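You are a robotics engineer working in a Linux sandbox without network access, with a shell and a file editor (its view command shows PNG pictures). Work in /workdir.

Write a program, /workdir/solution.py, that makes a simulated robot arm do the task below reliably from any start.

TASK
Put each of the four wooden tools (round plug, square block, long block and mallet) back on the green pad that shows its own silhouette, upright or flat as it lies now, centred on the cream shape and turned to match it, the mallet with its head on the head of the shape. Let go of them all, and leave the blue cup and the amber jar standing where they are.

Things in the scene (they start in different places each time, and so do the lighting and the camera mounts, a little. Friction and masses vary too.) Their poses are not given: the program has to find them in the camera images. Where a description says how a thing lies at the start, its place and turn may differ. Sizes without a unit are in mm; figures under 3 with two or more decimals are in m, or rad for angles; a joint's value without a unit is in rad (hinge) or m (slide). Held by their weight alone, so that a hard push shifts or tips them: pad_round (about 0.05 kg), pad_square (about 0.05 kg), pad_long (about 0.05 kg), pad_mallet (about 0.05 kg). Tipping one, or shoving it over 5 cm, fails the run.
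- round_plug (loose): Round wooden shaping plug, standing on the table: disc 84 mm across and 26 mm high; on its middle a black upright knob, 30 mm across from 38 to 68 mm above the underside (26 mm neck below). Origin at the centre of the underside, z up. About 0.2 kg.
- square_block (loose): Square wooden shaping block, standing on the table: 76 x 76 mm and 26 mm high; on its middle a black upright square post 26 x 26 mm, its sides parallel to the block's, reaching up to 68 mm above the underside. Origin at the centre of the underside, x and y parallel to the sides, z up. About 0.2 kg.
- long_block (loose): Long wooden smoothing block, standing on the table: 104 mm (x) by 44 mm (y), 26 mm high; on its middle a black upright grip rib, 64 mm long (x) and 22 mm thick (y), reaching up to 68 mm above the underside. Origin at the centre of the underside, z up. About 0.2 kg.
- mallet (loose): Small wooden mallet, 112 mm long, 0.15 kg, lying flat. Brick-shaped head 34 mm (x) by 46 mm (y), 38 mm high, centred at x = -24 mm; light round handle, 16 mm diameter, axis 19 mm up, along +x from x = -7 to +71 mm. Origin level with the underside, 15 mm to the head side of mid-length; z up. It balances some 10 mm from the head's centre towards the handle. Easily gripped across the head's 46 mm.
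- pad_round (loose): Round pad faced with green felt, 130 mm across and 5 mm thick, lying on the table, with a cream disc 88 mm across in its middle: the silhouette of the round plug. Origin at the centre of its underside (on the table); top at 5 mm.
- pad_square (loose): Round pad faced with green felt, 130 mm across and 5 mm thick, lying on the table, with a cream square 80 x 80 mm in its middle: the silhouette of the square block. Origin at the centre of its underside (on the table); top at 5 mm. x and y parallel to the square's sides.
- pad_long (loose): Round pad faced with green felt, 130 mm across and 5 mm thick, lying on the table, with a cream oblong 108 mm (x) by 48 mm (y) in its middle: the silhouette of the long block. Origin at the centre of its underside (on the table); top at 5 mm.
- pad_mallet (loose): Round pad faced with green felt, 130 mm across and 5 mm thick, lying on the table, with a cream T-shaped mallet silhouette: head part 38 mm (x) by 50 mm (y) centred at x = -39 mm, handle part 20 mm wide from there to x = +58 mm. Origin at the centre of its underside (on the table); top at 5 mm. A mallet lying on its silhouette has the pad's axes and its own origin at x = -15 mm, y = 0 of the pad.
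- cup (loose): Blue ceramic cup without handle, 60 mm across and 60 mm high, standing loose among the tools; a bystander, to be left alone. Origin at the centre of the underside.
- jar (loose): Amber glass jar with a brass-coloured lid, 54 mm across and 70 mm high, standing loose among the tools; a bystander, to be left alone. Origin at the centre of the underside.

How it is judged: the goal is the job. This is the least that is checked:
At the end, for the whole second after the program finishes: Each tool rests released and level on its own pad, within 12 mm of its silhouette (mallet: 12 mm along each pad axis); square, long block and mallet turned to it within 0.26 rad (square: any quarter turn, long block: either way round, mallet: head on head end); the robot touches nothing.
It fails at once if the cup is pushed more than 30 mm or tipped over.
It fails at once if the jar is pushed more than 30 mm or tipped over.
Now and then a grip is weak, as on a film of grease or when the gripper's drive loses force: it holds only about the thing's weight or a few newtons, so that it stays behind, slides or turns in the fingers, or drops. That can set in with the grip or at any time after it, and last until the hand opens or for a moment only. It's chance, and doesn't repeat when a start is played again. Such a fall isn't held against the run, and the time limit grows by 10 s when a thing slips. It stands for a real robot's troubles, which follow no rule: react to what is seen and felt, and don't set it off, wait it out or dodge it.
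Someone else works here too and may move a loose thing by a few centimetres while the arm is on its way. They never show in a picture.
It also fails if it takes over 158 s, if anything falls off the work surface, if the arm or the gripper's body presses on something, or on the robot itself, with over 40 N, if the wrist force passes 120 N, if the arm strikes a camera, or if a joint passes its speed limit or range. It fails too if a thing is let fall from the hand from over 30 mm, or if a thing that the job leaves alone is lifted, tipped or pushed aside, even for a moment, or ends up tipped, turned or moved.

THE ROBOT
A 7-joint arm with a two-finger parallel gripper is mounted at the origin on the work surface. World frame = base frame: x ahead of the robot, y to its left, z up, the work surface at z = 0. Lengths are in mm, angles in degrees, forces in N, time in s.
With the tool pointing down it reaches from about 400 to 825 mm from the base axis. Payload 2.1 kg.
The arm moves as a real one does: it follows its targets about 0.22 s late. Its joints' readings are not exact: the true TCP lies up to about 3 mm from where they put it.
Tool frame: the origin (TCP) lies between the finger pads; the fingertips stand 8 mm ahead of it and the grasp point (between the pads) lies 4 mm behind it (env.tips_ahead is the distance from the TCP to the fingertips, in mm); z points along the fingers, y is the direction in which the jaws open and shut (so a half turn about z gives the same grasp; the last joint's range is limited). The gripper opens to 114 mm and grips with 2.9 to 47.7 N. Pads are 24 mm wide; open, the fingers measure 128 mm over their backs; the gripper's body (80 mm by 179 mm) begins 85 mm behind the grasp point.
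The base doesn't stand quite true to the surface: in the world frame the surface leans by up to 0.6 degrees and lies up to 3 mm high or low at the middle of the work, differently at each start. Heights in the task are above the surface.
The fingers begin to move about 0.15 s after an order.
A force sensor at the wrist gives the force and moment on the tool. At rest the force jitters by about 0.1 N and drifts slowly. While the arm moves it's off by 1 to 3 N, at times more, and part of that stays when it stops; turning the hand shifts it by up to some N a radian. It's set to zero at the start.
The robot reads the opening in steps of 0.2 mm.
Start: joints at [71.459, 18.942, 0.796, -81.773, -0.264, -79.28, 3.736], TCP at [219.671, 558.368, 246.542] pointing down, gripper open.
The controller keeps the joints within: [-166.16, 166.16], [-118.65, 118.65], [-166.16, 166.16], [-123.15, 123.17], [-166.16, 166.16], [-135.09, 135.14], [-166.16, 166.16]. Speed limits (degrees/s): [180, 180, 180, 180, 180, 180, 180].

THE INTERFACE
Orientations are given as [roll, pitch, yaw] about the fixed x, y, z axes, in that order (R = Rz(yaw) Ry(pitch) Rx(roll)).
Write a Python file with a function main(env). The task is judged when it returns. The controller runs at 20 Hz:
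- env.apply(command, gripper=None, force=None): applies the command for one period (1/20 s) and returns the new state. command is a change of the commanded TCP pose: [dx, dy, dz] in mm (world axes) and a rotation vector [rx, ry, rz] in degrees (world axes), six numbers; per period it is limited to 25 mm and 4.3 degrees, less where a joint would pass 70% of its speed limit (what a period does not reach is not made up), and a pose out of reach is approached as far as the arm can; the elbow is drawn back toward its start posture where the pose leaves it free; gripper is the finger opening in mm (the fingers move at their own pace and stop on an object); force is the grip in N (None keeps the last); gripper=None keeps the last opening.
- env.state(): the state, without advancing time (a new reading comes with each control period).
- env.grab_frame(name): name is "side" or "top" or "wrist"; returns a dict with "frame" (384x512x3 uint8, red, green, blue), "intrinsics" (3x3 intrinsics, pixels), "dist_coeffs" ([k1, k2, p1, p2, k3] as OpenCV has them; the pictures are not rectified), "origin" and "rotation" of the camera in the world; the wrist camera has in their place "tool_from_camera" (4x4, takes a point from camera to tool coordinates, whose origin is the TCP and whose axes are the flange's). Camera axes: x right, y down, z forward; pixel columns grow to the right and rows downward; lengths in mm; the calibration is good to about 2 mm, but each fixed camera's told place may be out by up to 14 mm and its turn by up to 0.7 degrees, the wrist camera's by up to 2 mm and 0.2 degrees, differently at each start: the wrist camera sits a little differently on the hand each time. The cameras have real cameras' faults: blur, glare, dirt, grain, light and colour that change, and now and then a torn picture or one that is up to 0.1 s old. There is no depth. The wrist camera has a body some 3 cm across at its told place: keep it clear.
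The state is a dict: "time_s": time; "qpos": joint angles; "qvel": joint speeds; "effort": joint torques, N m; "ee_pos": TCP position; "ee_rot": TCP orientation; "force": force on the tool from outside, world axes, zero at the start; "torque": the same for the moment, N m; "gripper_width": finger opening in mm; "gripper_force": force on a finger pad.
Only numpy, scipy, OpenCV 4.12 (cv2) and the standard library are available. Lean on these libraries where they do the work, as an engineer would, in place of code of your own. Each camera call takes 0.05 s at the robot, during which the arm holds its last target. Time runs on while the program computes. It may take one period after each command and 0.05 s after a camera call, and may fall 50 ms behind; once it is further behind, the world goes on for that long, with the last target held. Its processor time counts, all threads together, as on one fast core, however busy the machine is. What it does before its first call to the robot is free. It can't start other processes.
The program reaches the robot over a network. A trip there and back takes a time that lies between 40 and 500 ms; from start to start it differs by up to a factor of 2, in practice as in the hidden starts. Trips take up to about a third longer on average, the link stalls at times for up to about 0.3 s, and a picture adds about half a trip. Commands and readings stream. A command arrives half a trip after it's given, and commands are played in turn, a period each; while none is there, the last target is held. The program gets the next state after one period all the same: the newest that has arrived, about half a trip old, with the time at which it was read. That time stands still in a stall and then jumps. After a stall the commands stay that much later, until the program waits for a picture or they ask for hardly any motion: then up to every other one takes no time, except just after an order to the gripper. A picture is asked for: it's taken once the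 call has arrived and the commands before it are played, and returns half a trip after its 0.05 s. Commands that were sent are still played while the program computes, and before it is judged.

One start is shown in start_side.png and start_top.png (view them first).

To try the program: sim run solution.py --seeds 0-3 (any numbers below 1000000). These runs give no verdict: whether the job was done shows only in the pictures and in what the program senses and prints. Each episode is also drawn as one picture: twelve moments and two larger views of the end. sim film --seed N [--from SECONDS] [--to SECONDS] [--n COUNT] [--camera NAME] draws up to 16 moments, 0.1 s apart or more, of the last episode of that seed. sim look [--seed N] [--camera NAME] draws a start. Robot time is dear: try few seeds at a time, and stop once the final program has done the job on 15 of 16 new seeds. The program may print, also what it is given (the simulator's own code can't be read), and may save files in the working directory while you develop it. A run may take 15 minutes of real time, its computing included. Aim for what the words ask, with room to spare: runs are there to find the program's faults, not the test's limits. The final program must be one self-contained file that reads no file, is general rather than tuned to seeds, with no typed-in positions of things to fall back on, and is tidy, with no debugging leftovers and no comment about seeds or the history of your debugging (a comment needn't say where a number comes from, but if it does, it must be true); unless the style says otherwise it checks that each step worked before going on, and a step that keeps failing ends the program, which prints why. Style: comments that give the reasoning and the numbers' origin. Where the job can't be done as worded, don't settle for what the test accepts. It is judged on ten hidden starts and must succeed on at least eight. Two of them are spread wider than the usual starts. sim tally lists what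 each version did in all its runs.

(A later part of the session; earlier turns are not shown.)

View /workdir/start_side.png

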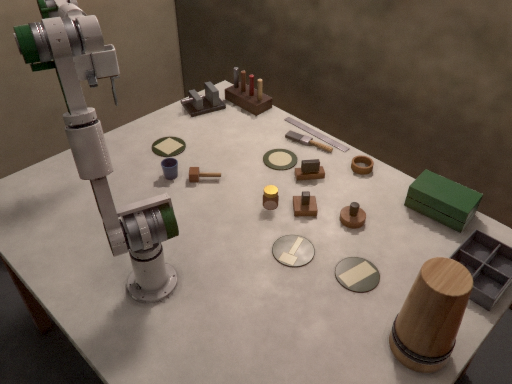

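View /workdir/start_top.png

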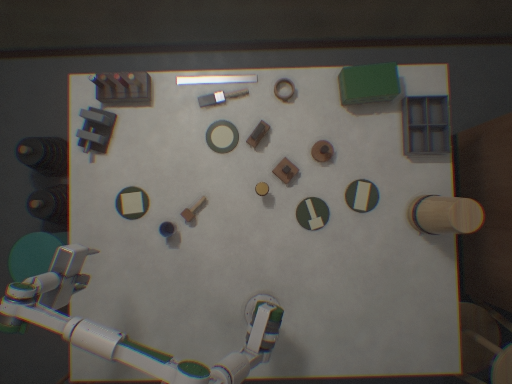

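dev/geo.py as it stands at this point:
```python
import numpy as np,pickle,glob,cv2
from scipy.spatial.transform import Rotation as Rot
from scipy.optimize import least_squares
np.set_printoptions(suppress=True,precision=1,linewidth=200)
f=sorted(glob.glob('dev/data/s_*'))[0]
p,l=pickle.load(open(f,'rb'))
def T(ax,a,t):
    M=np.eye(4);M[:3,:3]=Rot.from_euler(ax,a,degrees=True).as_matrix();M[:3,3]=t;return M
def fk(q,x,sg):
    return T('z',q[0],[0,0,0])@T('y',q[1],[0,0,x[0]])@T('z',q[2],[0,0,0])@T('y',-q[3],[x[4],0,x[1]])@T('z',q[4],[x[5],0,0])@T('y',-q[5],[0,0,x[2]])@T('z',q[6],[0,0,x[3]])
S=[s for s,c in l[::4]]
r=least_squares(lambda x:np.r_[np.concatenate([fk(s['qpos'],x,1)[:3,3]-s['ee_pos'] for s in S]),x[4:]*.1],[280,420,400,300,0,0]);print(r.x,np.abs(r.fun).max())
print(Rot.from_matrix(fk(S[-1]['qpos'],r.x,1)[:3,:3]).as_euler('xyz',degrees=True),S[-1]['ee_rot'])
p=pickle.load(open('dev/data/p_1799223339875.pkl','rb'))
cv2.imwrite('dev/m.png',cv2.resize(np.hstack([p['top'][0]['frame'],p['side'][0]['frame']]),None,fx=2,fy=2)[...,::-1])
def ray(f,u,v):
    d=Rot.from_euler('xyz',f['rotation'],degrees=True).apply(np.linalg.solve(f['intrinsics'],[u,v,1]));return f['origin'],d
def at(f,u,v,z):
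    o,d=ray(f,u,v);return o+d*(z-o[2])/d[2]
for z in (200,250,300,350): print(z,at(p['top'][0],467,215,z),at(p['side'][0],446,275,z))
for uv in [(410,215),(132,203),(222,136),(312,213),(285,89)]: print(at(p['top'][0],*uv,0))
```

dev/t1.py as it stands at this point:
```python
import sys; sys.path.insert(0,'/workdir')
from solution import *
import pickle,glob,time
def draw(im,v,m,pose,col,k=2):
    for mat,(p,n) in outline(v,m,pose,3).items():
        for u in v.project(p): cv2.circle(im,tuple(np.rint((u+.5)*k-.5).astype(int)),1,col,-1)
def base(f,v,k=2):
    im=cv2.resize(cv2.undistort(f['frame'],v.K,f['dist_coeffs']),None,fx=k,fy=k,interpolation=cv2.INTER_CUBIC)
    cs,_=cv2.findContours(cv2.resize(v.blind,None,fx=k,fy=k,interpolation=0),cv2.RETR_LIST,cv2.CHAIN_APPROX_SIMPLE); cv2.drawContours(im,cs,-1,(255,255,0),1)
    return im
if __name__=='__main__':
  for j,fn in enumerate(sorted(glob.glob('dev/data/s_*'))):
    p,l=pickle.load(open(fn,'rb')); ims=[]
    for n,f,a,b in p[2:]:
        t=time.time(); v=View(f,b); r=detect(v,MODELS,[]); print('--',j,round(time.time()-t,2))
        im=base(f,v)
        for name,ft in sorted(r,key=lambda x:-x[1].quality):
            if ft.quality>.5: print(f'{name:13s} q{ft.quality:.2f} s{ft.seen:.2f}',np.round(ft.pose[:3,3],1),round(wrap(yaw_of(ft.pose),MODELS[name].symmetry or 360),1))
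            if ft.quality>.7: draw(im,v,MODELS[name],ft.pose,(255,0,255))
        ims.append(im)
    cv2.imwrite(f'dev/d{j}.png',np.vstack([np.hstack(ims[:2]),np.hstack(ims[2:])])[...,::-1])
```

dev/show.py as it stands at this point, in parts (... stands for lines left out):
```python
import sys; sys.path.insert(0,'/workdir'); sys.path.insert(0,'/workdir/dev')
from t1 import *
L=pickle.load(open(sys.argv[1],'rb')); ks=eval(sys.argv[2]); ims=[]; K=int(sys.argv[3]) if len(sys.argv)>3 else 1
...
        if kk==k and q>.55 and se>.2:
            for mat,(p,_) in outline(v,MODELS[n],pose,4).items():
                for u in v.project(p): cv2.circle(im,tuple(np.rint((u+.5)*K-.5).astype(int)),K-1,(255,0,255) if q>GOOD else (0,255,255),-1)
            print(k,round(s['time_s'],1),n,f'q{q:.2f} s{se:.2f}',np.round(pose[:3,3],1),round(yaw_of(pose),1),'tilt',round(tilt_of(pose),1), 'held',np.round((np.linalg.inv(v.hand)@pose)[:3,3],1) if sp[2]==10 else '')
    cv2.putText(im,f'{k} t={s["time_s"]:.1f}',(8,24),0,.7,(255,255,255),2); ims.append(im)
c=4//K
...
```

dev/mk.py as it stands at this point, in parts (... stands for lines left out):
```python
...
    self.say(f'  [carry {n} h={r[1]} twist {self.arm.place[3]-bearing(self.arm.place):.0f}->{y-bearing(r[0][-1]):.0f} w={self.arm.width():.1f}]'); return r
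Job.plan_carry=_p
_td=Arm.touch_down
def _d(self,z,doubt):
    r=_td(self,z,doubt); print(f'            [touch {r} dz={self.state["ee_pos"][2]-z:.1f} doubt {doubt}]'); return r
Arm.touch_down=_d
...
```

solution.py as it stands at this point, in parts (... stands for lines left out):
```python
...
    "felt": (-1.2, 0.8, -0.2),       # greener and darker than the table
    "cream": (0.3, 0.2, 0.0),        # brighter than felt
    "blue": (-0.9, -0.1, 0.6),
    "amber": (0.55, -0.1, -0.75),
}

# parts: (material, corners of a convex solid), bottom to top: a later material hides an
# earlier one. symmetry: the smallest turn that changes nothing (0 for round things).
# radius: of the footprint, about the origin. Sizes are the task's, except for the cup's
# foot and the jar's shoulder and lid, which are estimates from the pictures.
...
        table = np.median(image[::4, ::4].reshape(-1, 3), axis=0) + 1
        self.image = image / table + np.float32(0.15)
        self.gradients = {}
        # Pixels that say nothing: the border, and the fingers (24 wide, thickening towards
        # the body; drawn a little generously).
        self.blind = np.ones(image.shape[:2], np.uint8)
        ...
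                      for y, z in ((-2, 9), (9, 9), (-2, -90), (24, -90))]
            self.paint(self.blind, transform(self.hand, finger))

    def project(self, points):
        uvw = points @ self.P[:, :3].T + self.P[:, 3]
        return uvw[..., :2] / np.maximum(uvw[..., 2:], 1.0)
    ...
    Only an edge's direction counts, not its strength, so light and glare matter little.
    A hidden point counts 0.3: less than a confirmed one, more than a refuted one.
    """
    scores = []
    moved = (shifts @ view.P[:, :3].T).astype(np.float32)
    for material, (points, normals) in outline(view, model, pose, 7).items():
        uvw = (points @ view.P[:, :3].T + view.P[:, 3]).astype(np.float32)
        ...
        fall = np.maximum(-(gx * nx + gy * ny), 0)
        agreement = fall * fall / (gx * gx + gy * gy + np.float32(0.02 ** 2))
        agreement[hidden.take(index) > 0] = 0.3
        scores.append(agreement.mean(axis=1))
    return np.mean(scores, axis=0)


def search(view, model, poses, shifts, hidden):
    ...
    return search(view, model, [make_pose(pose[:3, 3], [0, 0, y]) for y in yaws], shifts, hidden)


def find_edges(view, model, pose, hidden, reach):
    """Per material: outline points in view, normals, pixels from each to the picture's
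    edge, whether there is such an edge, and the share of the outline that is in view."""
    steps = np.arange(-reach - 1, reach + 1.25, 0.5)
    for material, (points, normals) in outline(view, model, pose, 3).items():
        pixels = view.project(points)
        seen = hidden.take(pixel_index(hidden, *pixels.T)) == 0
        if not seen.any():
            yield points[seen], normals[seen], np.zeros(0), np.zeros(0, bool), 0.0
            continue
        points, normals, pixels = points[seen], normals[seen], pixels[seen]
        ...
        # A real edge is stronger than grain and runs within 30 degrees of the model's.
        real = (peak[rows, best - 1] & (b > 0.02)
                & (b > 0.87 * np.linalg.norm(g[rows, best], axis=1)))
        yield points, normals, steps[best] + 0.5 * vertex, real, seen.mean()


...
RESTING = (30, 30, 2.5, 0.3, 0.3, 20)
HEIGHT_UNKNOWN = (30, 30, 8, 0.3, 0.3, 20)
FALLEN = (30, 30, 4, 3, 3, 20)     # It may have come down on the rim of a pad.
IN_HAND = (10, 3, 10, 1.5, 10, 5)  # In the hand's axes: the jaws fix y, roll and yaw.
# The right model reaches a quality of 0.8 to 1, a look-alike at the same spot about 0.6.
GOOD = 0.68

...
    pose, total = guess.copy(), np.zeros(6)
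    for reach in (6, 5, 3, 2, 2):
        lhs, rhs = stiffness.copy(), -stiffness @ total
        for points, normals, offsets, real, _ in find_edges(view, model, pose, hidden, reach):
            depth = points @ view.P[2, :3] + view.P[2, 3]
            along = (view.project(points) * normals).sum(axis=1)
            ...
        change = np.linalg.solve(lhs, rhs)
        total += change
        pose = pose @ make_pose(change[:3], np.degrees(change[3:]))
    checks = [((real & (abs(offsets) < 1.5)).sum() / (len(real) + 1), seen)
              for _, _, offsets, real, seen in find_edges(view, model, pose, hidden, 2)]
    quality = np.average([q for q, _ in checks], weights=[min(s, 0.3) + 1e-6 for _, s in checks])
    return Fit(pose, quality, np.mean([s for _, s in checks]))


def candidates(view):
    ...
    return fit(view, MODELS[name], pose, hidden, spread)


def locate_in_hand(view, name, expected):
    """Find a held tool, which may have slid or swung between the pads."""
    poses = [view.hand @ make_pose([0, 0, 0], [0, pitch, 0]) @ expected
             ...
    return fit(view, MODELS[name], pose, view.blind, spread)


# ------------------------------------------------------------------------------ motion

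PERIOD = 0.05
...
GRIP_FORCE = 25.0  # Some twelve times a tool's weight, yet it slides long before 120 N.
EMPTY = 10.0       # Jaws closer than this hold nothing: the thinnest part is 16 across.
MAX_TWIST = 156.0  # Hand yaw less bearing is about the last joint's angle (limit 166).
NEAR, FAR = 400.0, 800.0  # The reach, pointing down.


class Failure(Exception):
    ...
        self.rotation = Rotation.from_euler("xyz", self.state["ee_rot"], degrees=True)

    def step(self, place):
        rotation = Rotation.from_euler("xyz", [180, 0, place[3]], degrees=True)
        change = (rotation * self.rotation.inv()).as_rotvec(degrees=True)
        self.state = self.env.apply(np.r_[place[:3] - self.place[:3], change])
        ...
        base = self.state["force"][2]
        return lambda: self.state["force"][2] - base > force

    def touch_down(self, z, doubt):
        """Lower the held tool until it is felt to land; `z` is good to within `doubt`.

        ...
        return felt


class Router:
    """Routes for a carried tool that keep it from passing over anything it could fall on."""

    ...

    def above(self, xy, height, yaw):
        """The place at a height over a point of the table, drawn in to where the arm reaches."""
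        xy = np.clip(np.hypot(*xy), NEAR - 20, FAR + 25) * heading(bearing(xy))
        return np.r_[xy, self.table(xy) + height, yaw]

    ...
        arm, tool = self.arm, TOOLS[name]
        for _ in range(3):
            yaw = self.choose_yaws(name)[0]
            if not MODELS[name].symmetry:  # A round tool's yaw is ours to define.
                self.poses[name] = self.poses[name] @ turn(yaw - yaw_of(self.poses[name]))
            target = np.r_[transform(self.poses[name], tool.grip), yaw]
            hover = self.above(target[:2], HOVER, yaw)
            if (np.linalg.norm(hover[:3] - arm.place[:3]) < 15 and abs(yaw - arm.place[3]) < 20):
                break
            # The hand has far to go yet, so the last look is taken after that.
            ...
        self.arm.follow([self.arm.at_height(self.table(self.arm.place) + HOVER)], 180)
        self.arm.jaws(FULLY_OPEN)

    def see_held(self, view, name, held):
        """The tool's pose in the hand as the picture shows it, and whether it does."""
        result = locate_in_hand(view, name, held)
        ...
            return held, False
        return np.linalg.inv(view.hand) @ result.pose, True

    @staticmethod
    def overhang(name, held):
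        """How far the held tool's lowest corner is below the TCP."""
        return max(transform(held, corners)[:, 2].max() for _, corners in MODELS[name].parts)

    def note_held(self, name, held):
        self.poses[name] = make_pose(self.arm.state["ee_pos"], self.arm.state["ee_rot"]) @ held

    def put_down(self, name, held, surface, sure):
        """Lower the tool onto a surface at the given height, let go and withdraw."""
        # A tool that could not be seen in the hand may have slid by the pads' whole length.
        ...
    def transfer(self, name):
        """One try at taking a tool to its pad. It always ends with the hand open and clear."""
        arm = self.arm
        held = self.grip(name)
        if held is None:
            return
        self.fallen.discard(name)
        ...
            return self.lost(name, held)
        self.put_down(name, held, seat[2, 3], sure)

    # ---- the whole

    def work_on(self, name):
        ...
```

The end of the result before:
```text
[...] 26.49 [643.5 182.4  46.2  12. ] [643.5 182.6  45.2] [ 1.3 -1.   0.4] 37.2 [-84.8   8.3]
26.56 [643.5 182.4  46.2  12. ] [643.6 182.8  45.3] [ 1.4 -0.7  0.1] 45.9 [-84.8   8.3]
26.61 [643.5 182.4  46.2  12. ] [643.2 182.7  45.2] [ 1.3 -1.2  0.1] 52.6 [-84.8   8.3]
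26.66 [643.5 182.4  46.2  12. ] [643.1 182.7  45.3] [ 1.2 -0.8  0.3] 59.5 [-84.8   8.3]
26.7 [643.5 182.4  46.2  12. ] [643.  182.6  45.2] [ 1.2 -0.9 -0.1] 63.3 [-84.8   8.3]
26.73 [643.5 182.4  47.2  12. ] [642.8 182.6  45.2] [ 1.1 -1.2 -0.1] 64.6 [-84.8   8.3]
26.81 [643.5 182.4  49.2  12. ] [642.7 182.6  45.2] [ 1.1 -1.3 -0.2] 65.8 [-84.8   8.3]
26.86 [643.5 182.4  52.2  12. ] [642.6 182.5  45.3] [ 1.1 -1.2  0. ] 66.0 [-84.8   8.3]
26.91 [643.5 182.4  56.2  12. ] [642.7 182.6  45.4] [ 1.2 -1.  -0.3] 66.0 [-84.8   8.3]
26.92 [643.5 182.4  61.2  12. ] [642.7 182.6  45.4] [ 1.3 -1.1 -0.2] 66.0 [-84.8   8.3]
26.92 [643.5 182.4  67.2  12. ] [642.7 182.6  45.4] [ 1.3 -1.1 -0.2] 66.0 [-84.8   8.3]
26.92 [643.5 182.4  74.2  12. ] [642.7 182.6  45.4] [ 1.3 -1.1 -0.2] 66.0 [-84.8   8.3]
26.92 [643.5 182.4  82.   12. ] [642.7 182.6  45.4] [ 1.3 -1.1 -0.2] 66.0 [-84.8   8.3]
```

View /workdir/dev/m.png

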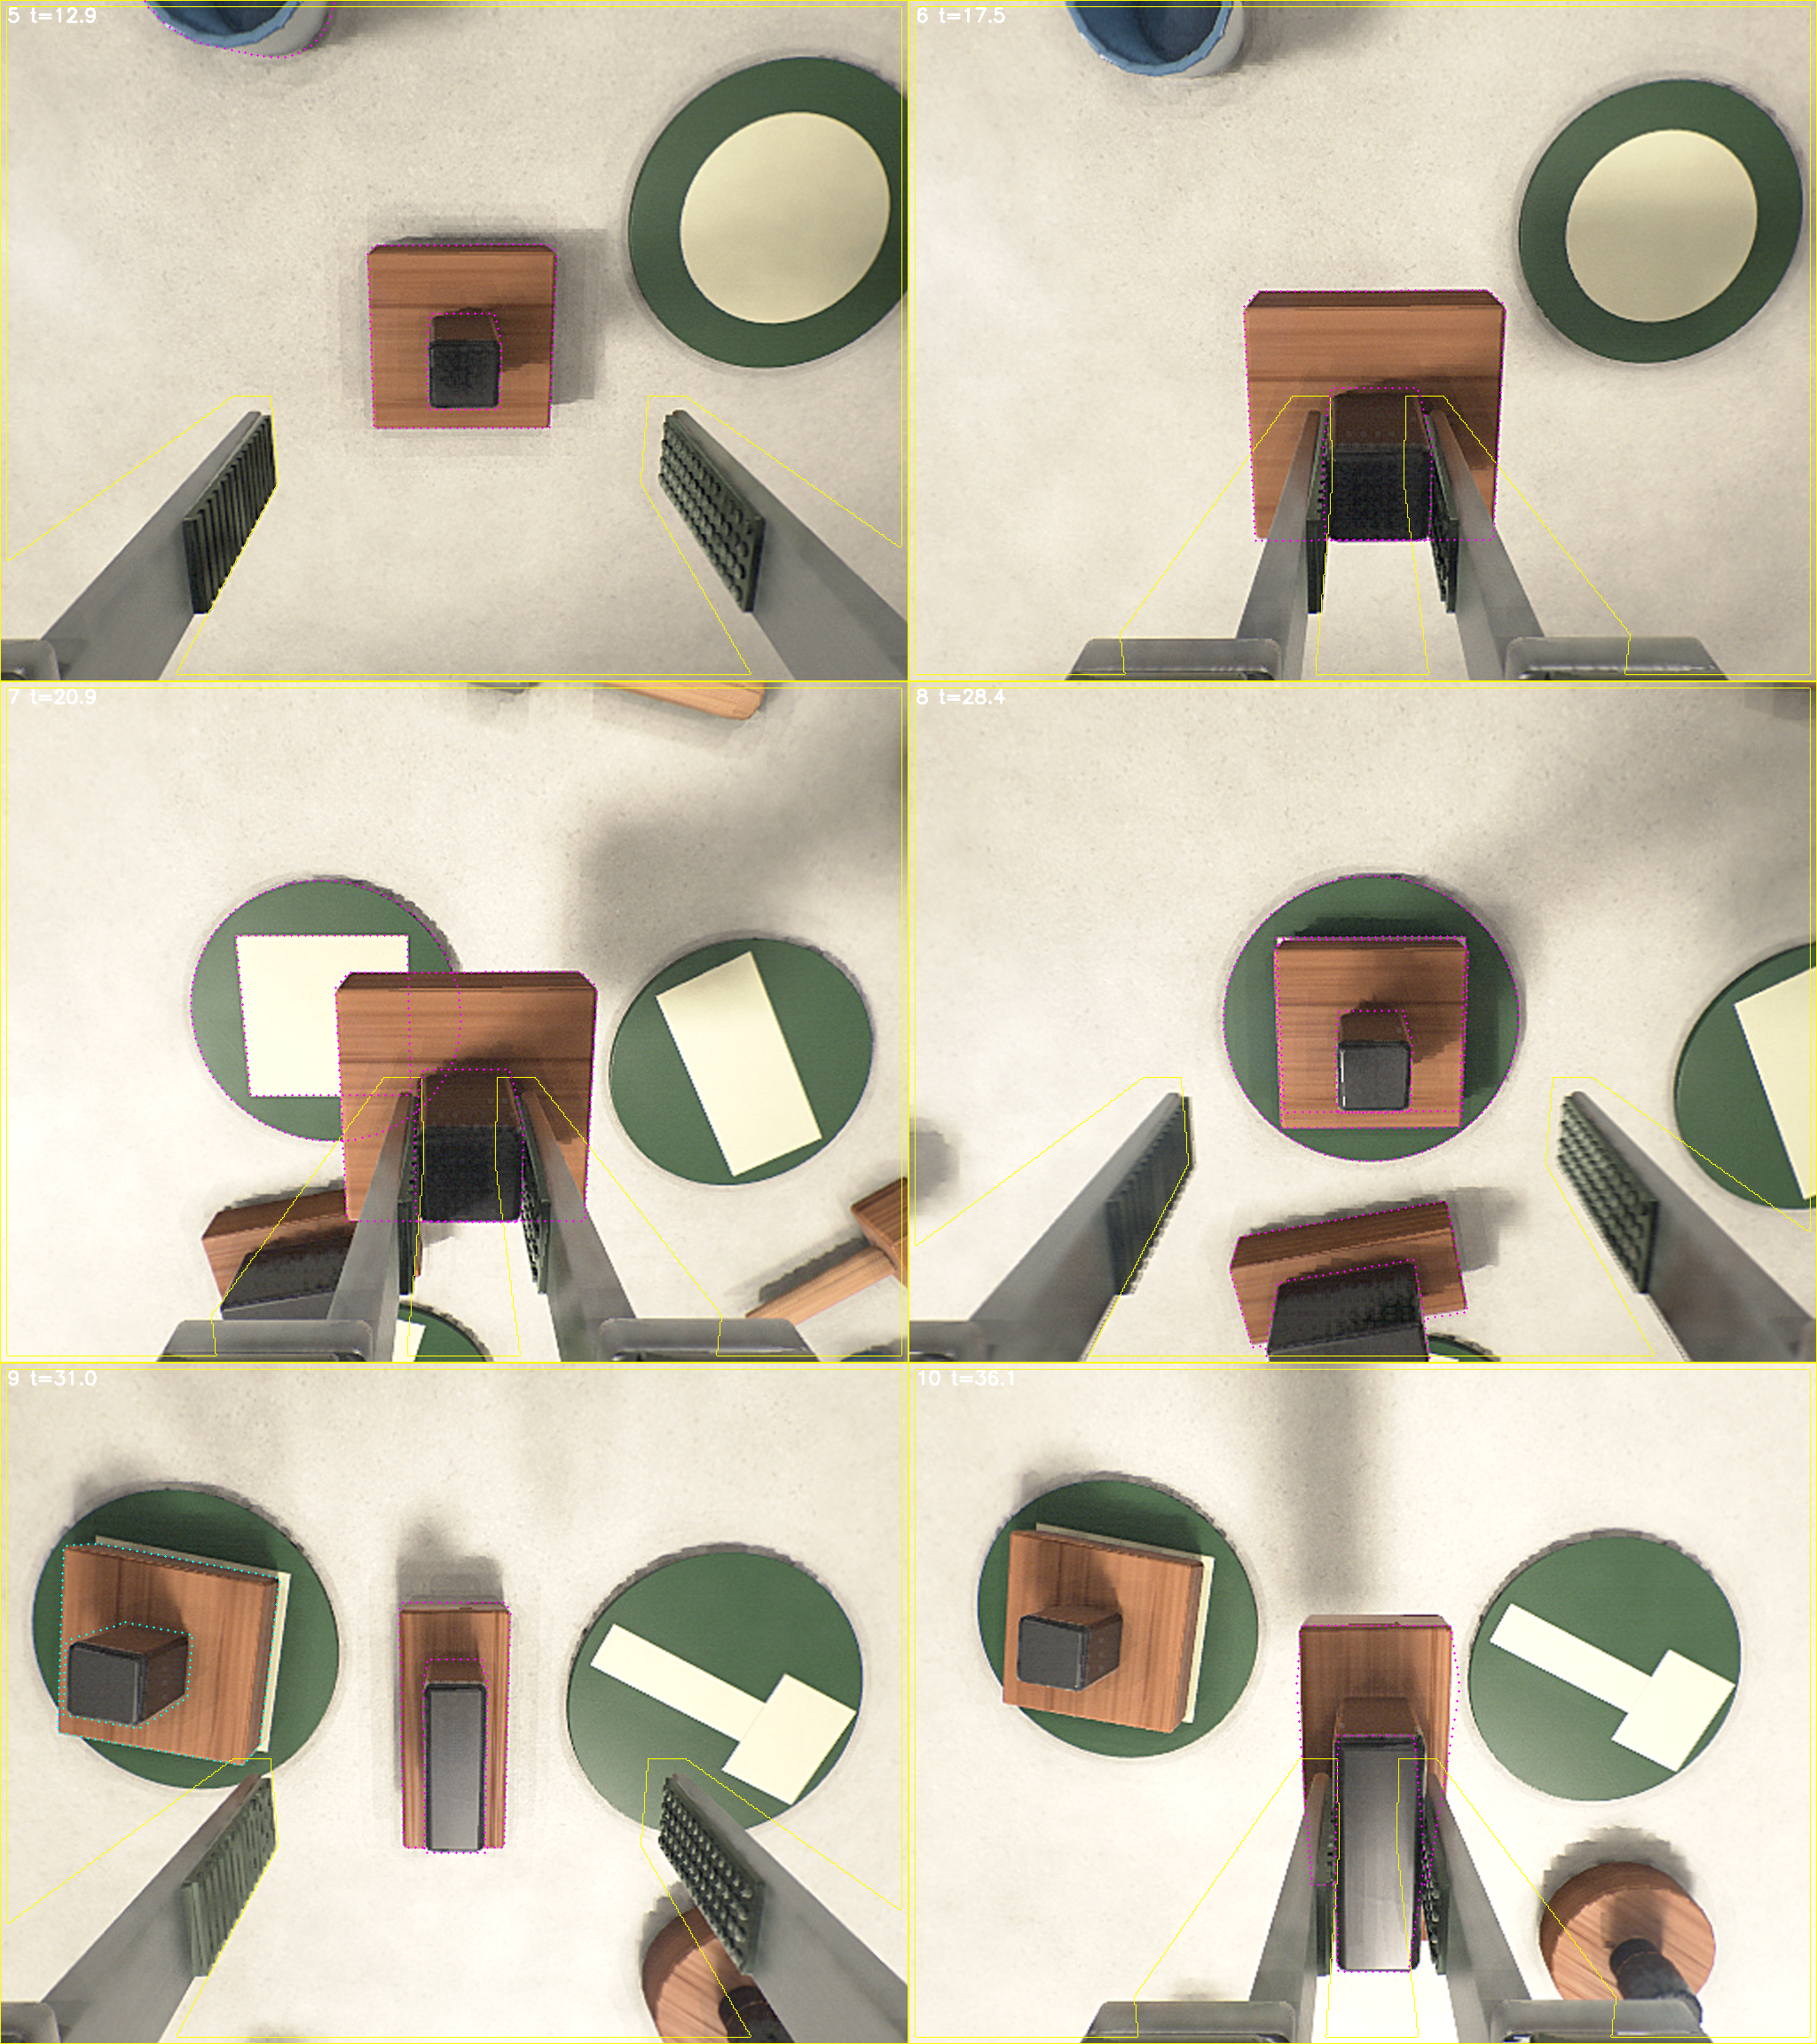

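```bash
cd /workdir; cat > dev/geo.py <<'E'
import numpy as np,pickle,glob,itertools
from scipy.spatial.transform import Rotation as Rot
from scipy.optimize import least_squares
np.set_printoptions(suppress=True,precision=1,linewidth=200)
L=pickle.load(open('dev/data/r_224429675.pkl','rb'))
def T(ax,a,t):
    M=np.eye(4);M[:3,:3]=Rot.from_euler(ax,a,degrees=True).as_matrix();M[:3,3]=t;return M
def fk(q,x,sg):
    return T('z',q[0],[0,0,0])@T('y',q[1],[0,0,x[0]])@T('z',sg[0]*q[2],[0,0,0])@T('y',-q[3],[x[4],0,x[1]])@T('z',sg[1]*q[4],[x[5],0,0])@T('y',-q[5],[0,0,x[2]])@T('z',q[6],[0,0,x[3]])
S=[s for c,s in L['steps'][:800:16]]
for sg in [(1,1),(1,-1)]:
    r=least_squares(lambda x:np.r_[np.concatenate([fk(s['qpos'],x,sg)[:3,3]-s['ee_pos'] for s in S]),x[4:]*.01,(x[3]-300)*.01],[280,420,400,300,0,0]);print(sg,r.x,np.abs(r.fun).max())
    if sg==(1,1): x=r.x
for q4 in (-123.1,):
  for q2 in range(0,60,5): print(q2,fk([0,q2,0,q4,0,-(180-q2+q4),0],x,(1,1))[:3,3])
for s in S[::5]: print(s['qpos'],s['ee_pos'],np.hypot(*s['ee_pos'][:2]).round(), s['ee_rot'][2]-np.degrees(np.arctan2(s['ee_pos'][1],s['ee_pos'][0])))
E
python3 dev/geo.py
```

```text
(1, 1) [ 80.8 467.3 453.7 189.1  -0.6   2. ] 39.188628962505504
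(1, -1) [ -4.2 487.7 451.  132.7  -8.5  -4.3] 52.1694496885585
0 [378.4   0.  109.4]
5 [395.9   0.   75.6]
10 [410.5   0.   40.4]
15 [421.9   0.    4.1]
20 [430.1   0.  -33.1]
25 [435.    0.  -70.9]
30 [ 436.6    0.  -108.9]
35 [ 434.9    0.  -147. ]
40 [ 429.9    0.  -184.7]
45 [ 421.6    0.  -221.9]
50 [ 410.1    0.  -258.2]
55 [ 395.5    0.  -293.4]
[ 71.4  19.2   1.  -81.8  -0.  -79.1   3.8] [217.2 560.7 243.7] 601.0 -0.2360111513034724
[ 24.6  24.3  -5.6 -59.    2.3 -96.7   1.9] [606.7 196.4 370.2] 638.0 -0.0010496097223189338
[-40.   25.1 -10.1 -58.2   4.3 -96.9   0.6] [ 415.7 -483.5  371.7] 638.0 0.0281280685484262
[ -27.9   13.8   -3.4 -118.6    1.1  -47.7  -40.7] [ 360.3 -259.3   39.8] 444.0 44.464520213362164
[  -7.8    2.2    6.  -115.9   -0.3  -62.3  -11.6] [420.5 -51.9 143.9] 424.0 16.983362834962463
[ 15.1  33.7   5.7 -84.5  -3.6 -62.    9.5] [643.5 182.9  60.8] 669.0 -3.7926926595675674
[ 17.1  33.5   2.8 -83.3  -1.7 -63.4   8.2] [643.4 182.8  73.2] 669.0 -3.7950566753677606
[ 27.6  21.5  -7.4 -99.9   3.2 -58.7  85.8] [524.9 168.6  92.6] 551.0 -84.65260808954568
[  24.3   20.2   -3.2 -100.     1.3  -59.8   87.6] [524.7 169.4 101.7] 551.0 -84.78413156218562
[  23.6   21.7   -2.3 -101.8    1.   -57.1   87.8] [520.8 168.   74.7] 547.0 -84.7511183007867
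```

```bash
cd /workdir; cat > dev/geo.py <<'E'
import numpy as np,pickle,glob,itertools
from scipy.spatial.transform import Rotation as Rot
from scipy.optimize import least_squares
np.set_printoptions(suppress=True,precision=1,linewidth=200)
L=pickle.load(open('dev/data/r_224429675.pkl','rb'))
def T(ax,a,t):
    M=np.eye(4);M[:3,:3]=Rot.from_euler(ax,a,degrees=True).as_matrix();M[:3,3]=t;return M
def fk(q,x):
    return T('z',q[0],[0,0,0])@T('y',q[1],[x[6],x[7],x[0]])@T('z',q[2],[x[8],0,0])@T('y',-q[3],[x[4],x[9],x[1]])@T('z',q[4],[x[5],0,0])@T('y',-q[5],[x[10],x[11],x[2]])@T('z',q[6],[x[12],0,x[3]])
S=[s for c,s in L['steps'][:800:8]]
r=least_squares(lambda x:np.r_[np.concatenate([fk(s['qpos'],x)[:3,3]-s['ee_pos'] for s in S]),x[4:]*.003],[280,420,400,300]+[0]*9);print(r.x,np.abs(r.fun).max());x=r.x
for lean in (0,5,10):
  print('lean',lean)
  for q2 in range(-5,25,5): print(q2,fk([0,q2,0,-123.1,0,-(180+lean-q2-123.1),0],x)[:3,3])
E
python3 dev/geo.py; for s in $(seq 20 59); do sim look --seed $s --camera top >/dev/null; done; ls pics | wc -l
```

```text
[213.6 475.  451.5 332.2  -0.    0.   -0.   66.4   0.  -67.3  -0.  -36.1   0. ] 0.20194950194909148
lean 0
-5 [356.9 -36.9 142. ]
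0 [378.2 -36.9 109.9]
5 [396.7 -36.9  76.1]
10 [412.2 -36.9  40.8]
15 [424.5 -36.9   4.2]
20 [433.6 -36.9 -33.2]
lean 5
-5 [327.9 -36.9 143.3]
0 [349.3 -36.9 111.2]
5 [367.8 -36.9  77.4]
10 [383.2 -36.9  42. ]
15 [395.5 -36.9   5.5]
20 [404.6 -36.9 -32. ]
lean 10
-5 [299.2 -36.9 147.1]
0 [320.6 -36.9 115. ]
5 [339.  -36.9  81.1]
10 [354.5 -36.9  45.8]
15 [366.8 -36.9   9.3]
20 [375.9 -36.9 -28.2]
59
```

```bash
cd /workdir; cat > dev/ed.py <<'E'
s=open('/workdir/solution.py').read()
def rep(a,b):
    global s
    assert s.count(a)==1,(s.count(a),a)
    s=s.replace(a,b)
def between(a,b,new):
    global s
    i=s.index(a); j=s.index(b,i); s=s[:i]+new+s[j:]
def save(): open('/workdir/solution.py','w').write(s)
E
python3 - <<'E'
import sys; sys.path.insert(0,'dev')
from ed import *
between('        # Pixels that say nothing','    def project','''        # Pixels that say nothing: the border, the fingers and their carriages. The shapes
        # are matched to the pictures, with some 2 mm to spare for the camera's mounting.
        self.blind = np.ones(image.shape[:2], np.uint8)
        self.blind[4:-4, 4:-4] = 0
        finger = np.array([[x, y, z] for x in (-11, 11)
                           for y, z in ((-2, 9), (7, 9), (-2, -80), (14, -80))], float)
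        for solid in (finger, box(-20, 6, 44, -90, -76) + [0, 20, 0]):
            for side in (-1, 1):
                corners = (solid + [0, state["gripper_width"] / 2, 0]) * [1, side, 1]
                self.paint(self.blind, transform(self.hand, corners))

''')
rep('''    "amber": (0.55, -0.1, -0.75),
}
''','''    "amber": (0.55, -0.1, -0.75),
}
# The black handles are glossy and mirror the wood, so their outline gets less of a say.
SAY = dict.fromkeys(MATERIALS, 1.0) | {"black": 0.4}
''')
rep("    scores = []\n    moved","    scores, weights = [], []\n    moved")
rep('''        scores.append(agreement.mean(axis=1))
    return np.mean(scores, axis=0)''','''        scores.append(agreement.mean(axis=1))
        weights.append(SAY[material])
    return np.average(scores, axis=0, weights=weights)''')
rep('''    checks = [((real & (abs(offsets) < 1.5)).sum() / (len(real) + 1), seen)
              for _, _, offsets, real, seen in find_edges(view, model, pose, hidden, 2)]
    quality = np.average([q for q, _ in checks], weights=[min(s, 0.3) + 1e-6 for _, s in checks])
    return Fit(pose, quality, np.mean([s for _, s in checks]))
''','''    quality, seen, say = np.transpose(
        [((e.real & (abs(e.offsets) < 1.5)).sum() / (len(e.real) + 1), e.seen, SAY[e.material])
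         for e in find_edges(view, model, pose, hidden, 2)])
    return Fit(pose, np.average(quality, weights=say * np.clip(seen, 1e-6, 0.3)),
               np.average(seen, weights=say))
''')
rep('''def find_edges(view, model, pose, hidden, reach):
    """Per material: outline points in view, normals, pixels from each to the picture's
    edge, whether there is such an edge, and the share of the outline that is in view."""
''','''# A material's outline points that are in view, their normals, the pixels from each to the
# picture's edge, whether there really is such an edge, and the share that is in view.
Edges = namedtuple("Edges", "material points normals offsets real seen")


def find_edges(view, model, pose, hidden, reach):
    """Look `reach` pixels to either side of the model's outline for the picture's edges."""
''')
rep("yield points[seen], normals[seen], np.zeros(0), np.zeros(0, bool), 0.0","yield Edges(material, points[seen], normals[seen], np.zeros(0), seen[seen], 0.0)")
rep("yield points, normals, steps[best] + 0.5 * vertex, real, seen.mean()","yield Edges(material, points, normals, steps[best] + 0.5 * vertex, real, seen.mean())")
rep("for points, normals, offsets, real, _ in find_edges","for _, points, normals, offsets, real, _ in find_edges")
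rep('''IN_HAND = (10, 3, 10, 1.5, 10, 5)  # In the hand's axes: the jaws fix y, roll and yaw.
''','''FIRM = (4, 3, 2, 0.7, 1, 2)        # In the hand, as it was gripped.
LOOSE = (10, 3, 10, 0.7, 10, 2)    # In the hand and slipping: the jaws fix y, roll and yaw.
''')
between('def locate_in_hand','# ------------------------------------------------------------------------------ motion','''def locate_in_hand(view, name, held):
    """A held tool's pose in the hand, or None if the picture doesn't tell.

    Seen from one side and partly hidden, a tool can look much the same when swung. So
    it is taken to have slipped only if the pose it had fits badly and another fits well.
    """
    def best(pitches, slides, spread):
        poses = [view.hand @ make_pose([0, 0, 0], [0, pitch, 0]) @ held for pitch in pitches]
        shifts = slides.reshape(3, -1).T @ view.hand[:3, :3].T
        pose, _ = search(view, MODELS[name], poses, shifts, view.blind)
        return fit(view, MODELS[name], pose, view.blind, spread)

    result = best([0], np.mgrid[-6:7:1.5, -4.5:5:1.5, 0:1], FIRM)
    if result.quality < 0.55:
        result = best(range(-42, 43, 6), np.mgrid[-15:16:2.5, -2.5:3:2.5, -3:34:3], LOOSE)
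        if result.quality < 0.75:
            return None
    return np.linalg.inv(view.hand) @ result.pose


''')
rep('''NEAR, FAR = 400.0, 800.0  # The reach, pointing down.
''','''NEAR, FAR = 380.0, 800.0  # Distances from the base between which tools are carried.


def hand_pose(place):
    """The hand's pose at a place (x, y, z, yaw): pointing down, if the elbow allows.

    By a fit of the arm's links to its readings, the elbow meets its stop about
    432 - 0.45 z from the base, and each degree of leaning the wrist outwards gains 5.8 mm.
    """
    lacking = 432 - 0.45 * place[2] + 5 - np.hypot(*place[:2])
    outwards = turn(bearing(place))
    lean = outwards @ make_pose([0, 0, 0], [0, np.clip(lacking / 5.8, 0, 12), 0]) @ outwards.T
    pose = lean @ make_pose([0, 0, 0], [180, 0, place[3]])
    pose[:3, 3] = place[:3]
    return pose
''')
rep('''rotation = Rotation.from_euler("xyz", [180, 0, place[3]], degrees=True)''','''rotation = Rotation.from_matrix(hand_pose(place)[:3, :3])''')
between('    def touch_down','class Router','''    def touch_down(self, highest, lowest):
        """Lower the held tool until it is felt to land, somewhere between two TCP heights.

        Feeling a contact and stopping takes up to 0.8 s over the network, and the arm
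        gives by about 1 mm to 4 N, so the last stretch is crept. The 5 N is clear of the
        sensor's error in motion.
        """
        felt = self.follow([self.at_height(highest)], 110, stop=self.pushed_up(8))
        if not felt:
            landed = self.pushed_up(5)
            speed = min((highest - lowest) / 2, 14)
            felt = (self.follow([self.at_height(lowest)], speed, ramp=0.1, stop=landed)
                    or self.hold(0.7, until=landed))
        if felt:  # Take back what was commanded beyond the contact.
            self.follow([self.at_height(self.state["ee_pos"][2])], 100, ramp=0.1)
        return felt


''')
rep('''            if not MODELS[name].symmetry:  # A round tool's yaw is ours to define.
                self.poses[name] = self.poses[name] @ turn(yaw - yaw_of(self.poses[name]))
''','''            if MODELS[name].symmetry <= 90:  # Of its equal yaws, take the one that is the hand's.
                difference = yaw - yaw_of(self.poses[name])
                self.poses[name] = self.poses[name] @ turn(difference)
''')
between('    def see_held','    def note_held','''    @staticmethod
    def overhang(name, held, place):
        """How far the held tool's lowest corner is below the TCP, with the hand at a place."""
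        pose = hand_pose(place) @ held
        return place[2] - min(transform(pose, corners)[:, 2].min()
                              for _, corners in MODELS[name].parts)

''')
between('    def put_down','    def lost','''    def put_down(self, name, gripped, seen, surface):
        """Lower the tool onto a surface at the given height, let go and withdraw.

        The landing is felt for over all the heights that its pose in the hand allows: as
        gripped, as seen, or, if unseen, slid by the whole length of the handle.
        """
        place = self.arm.at_height(surface + TOOLS[name].grip[2])
        firm = self.overhang(name, gripped, place)
        now = firm + 25 if seen is None else self.overhang(name, seen, place)
        if not self.arm.touch_down(surface + max(firm, now) + 4, surface + min(firm, now) - 9):
            self.say(f"{name}: no landing felt, the grip may be weak")
        self.note_held(name, gripped if seen is None else seen)
        self.arm.open(TOOLS[name].opening)
        self.withdraw()

''')
between('        held = self.grip(name)\n','    # ---- the whole','''        gripped = self.grip(name)
        if gripped is None:
            return
        self.fallen.discard(name)
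        origin, yaw = self.poses[name], self.choose_yaws(name)[1]
        route, height = self.plan_carry(name, yaw)
        height += TOOLS[name].grip[2]

        arm.follow([arm.at_height(self.table(arm.place) + height)], 130)
        view = arm.look()
        if arm.is_empty():
            return self.lost(name, gripped)
        seen = locate_in_hand(view, name, gripped)
        if seen is not None and (self.overhang(name, seen, arm.place)
                                 > self.overhang(name, gripped, arm.place) + 8):
            self.say(f"{name} has slid in the fingers: setting it down for a new grip")
            return self.put_down(name, gripped, seen, origin[2, 3])

        along = np.r_[0, np.cumsum(np.linalg.norm(np.diff(route, axis=0), axis=1) + 1e-6)]
        places = np.column_stack([route, [self.table(xy) + height for xy in route],
                                  np.interp(along, [0, along[-1]], [arm.place[3], yaw])])
        if arm.follow(places, 260, ramp=0.6, stop=arm.is_empty):
            return self.lost(name, gripped)

        for attempt in range(2):
            if attempt:
                arm.follow([arm.at_height(arm.place[2] + 50)], 130)
            view = arm.look()
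            if arm.is_empty():
                return self.lost(name, gripped)
            seen = locate_in_hand(view, name, gripped)
            held = gripped if seen is None else seen
            if self.see_pad(view, name, view.hand @ held):
                break
        else:
            self.say(f"{TOOLS[name].pad} is unclear: going by its last sighting")

        if arm.follow([self.place_over_seat(name, held)], 160, stop=arm.is_empty):
            return self.lost(name, gripped)
        self.put_down(name, gripped, seen, self.seat(name)[2, 3])

    def place_over_seat(self, name, held):
        """The place, at the present height, from which the held tool sinks onto its seat.

        Tool and pad were measured in one picture, so the camera's own error largely cancels.
        """
        seat, symmetry, yaw = self.seat(name), MODELS[name].symmetry, self.arm.place[3]
        if symmetry:
            yaw += wrap(yaw_of(seat) - yaw_of(hand_pose(self.arm.place) @ held), symmetry)
        there = bearing(seat[:3, 3])
        place = np.r_[seat[:3, 3] + [0, 0, TOOLS[name].grip[2]],
                      there + np.clip(yaw - there, -MAX_TWIST - 3, MAX_TWIST + 3)]
        for _ in range(2):  # Twice, since the hand's lean depends on the place.
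            place[:2] += seat[:2, 3] - (hand_pose(place) @ held)[:2, 3]
        return np.r_[place[:2], self.arm.place[2], place[3]]

''')
rep("(np.linalg.norm(hover[:3] - arm.place[:3]) < 15 and abs(yaw - arm.place[3]) < 20):","np.linalg.norm(hover[:3] - arm.place[:3]) < 15 and abs(yaw - arm.place[3]) < 20:")
rep("np.clip(np.hypot(*xy), NEAR - 20, FAR + 25)","np.clip(np.hypot(*xy), NEAR - 30, FAR + 25)")
save()
E
sed -i 's/def _d(self,z,doubt):/def _d(self,z,lo):/; s/r=_td(self,z,doubt); print(.*$/r=_td(self,z,lo); print(f"            [touch {r} below top {z-self.state['"'ee_pos'"'][2]:.1f} of {z-lo:.1f}]"); return r/' dev/mk.py
sed -i "s/if sp\[2\]==10 else/if sp[1]==3 else/" dev/show.py
cat > dev/t2.py <<'E'
import sys; sys.path.insert(0,'/workdir'); sys.path.insert(0,'/workdir/dev')
from t1 import *
import solution as S
L=pickle.load(open('dev/data/r_224429675.pkl','rb')); ims=[]
_f=S.fit
def f2(*a):
    r=_f(*a); print('  ',round(r.quality,2),round(r.seen,2)); return r
S.fit=f2
for k,n in [(6,'square_block'),(7,'square_block'),(10,'long_block'),(12,'long_block'),(14,'long_block'),(16,'long_block')]:
    f,s=L['shots'][k]; v=View(f,s); im=base(f,v)
    h=locate_in_hand(v,n,make_pose([0,0,43],[180,0,0])); print(k,None if h is None else (h[:3,3].round(1),Rotation.from_matrix(h[:3,:3]).as_euler('xyz',degrees=True).round(1)))
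    if h is not None: draw(im,v,MODELS[n],v.hand@h,(255,0,255))
    ims.append(im)
f,s=L['shots'][9]; v=View(f,s); ims[3]=base(f,v)
cv2.imwrite('dev/m.png',np.vstack([np.hstack(ims[:2]),np.hstack(ims[2:4])])[...,::-1])
E
python3 dev/t2.py
```

View /workdir/dev/m.png

```text
   0.82 0.67
6 (array([ 0.3,  2.1, 42.3]), array([-180. ,   -0.9,   -0.2]))
   0.82 0.68
7 (array([ 0.3,  2.2, 42.4]), array([179.9,  -1.1,  -0.2]))
   0.89 0.55
10 (array([-1.1,  2.5, 44.6]), array([-179.9,    0.7,   -0.4]))
   0.84 0.55
12 (array([-0.3,  2.4, 43.2]), array([-1.797e+02,  1.000e-01, -2.000e-01]))
   0.85 0.56
14 (array([ 0.2,  2.3, 43.1]), array([-179.6,   -0.2,   -0.2]))
   0.83 0.56
16 (array([-0.1,  2.3, 43.3]), array([-179.5,   -0.4,   -0.2]))
```

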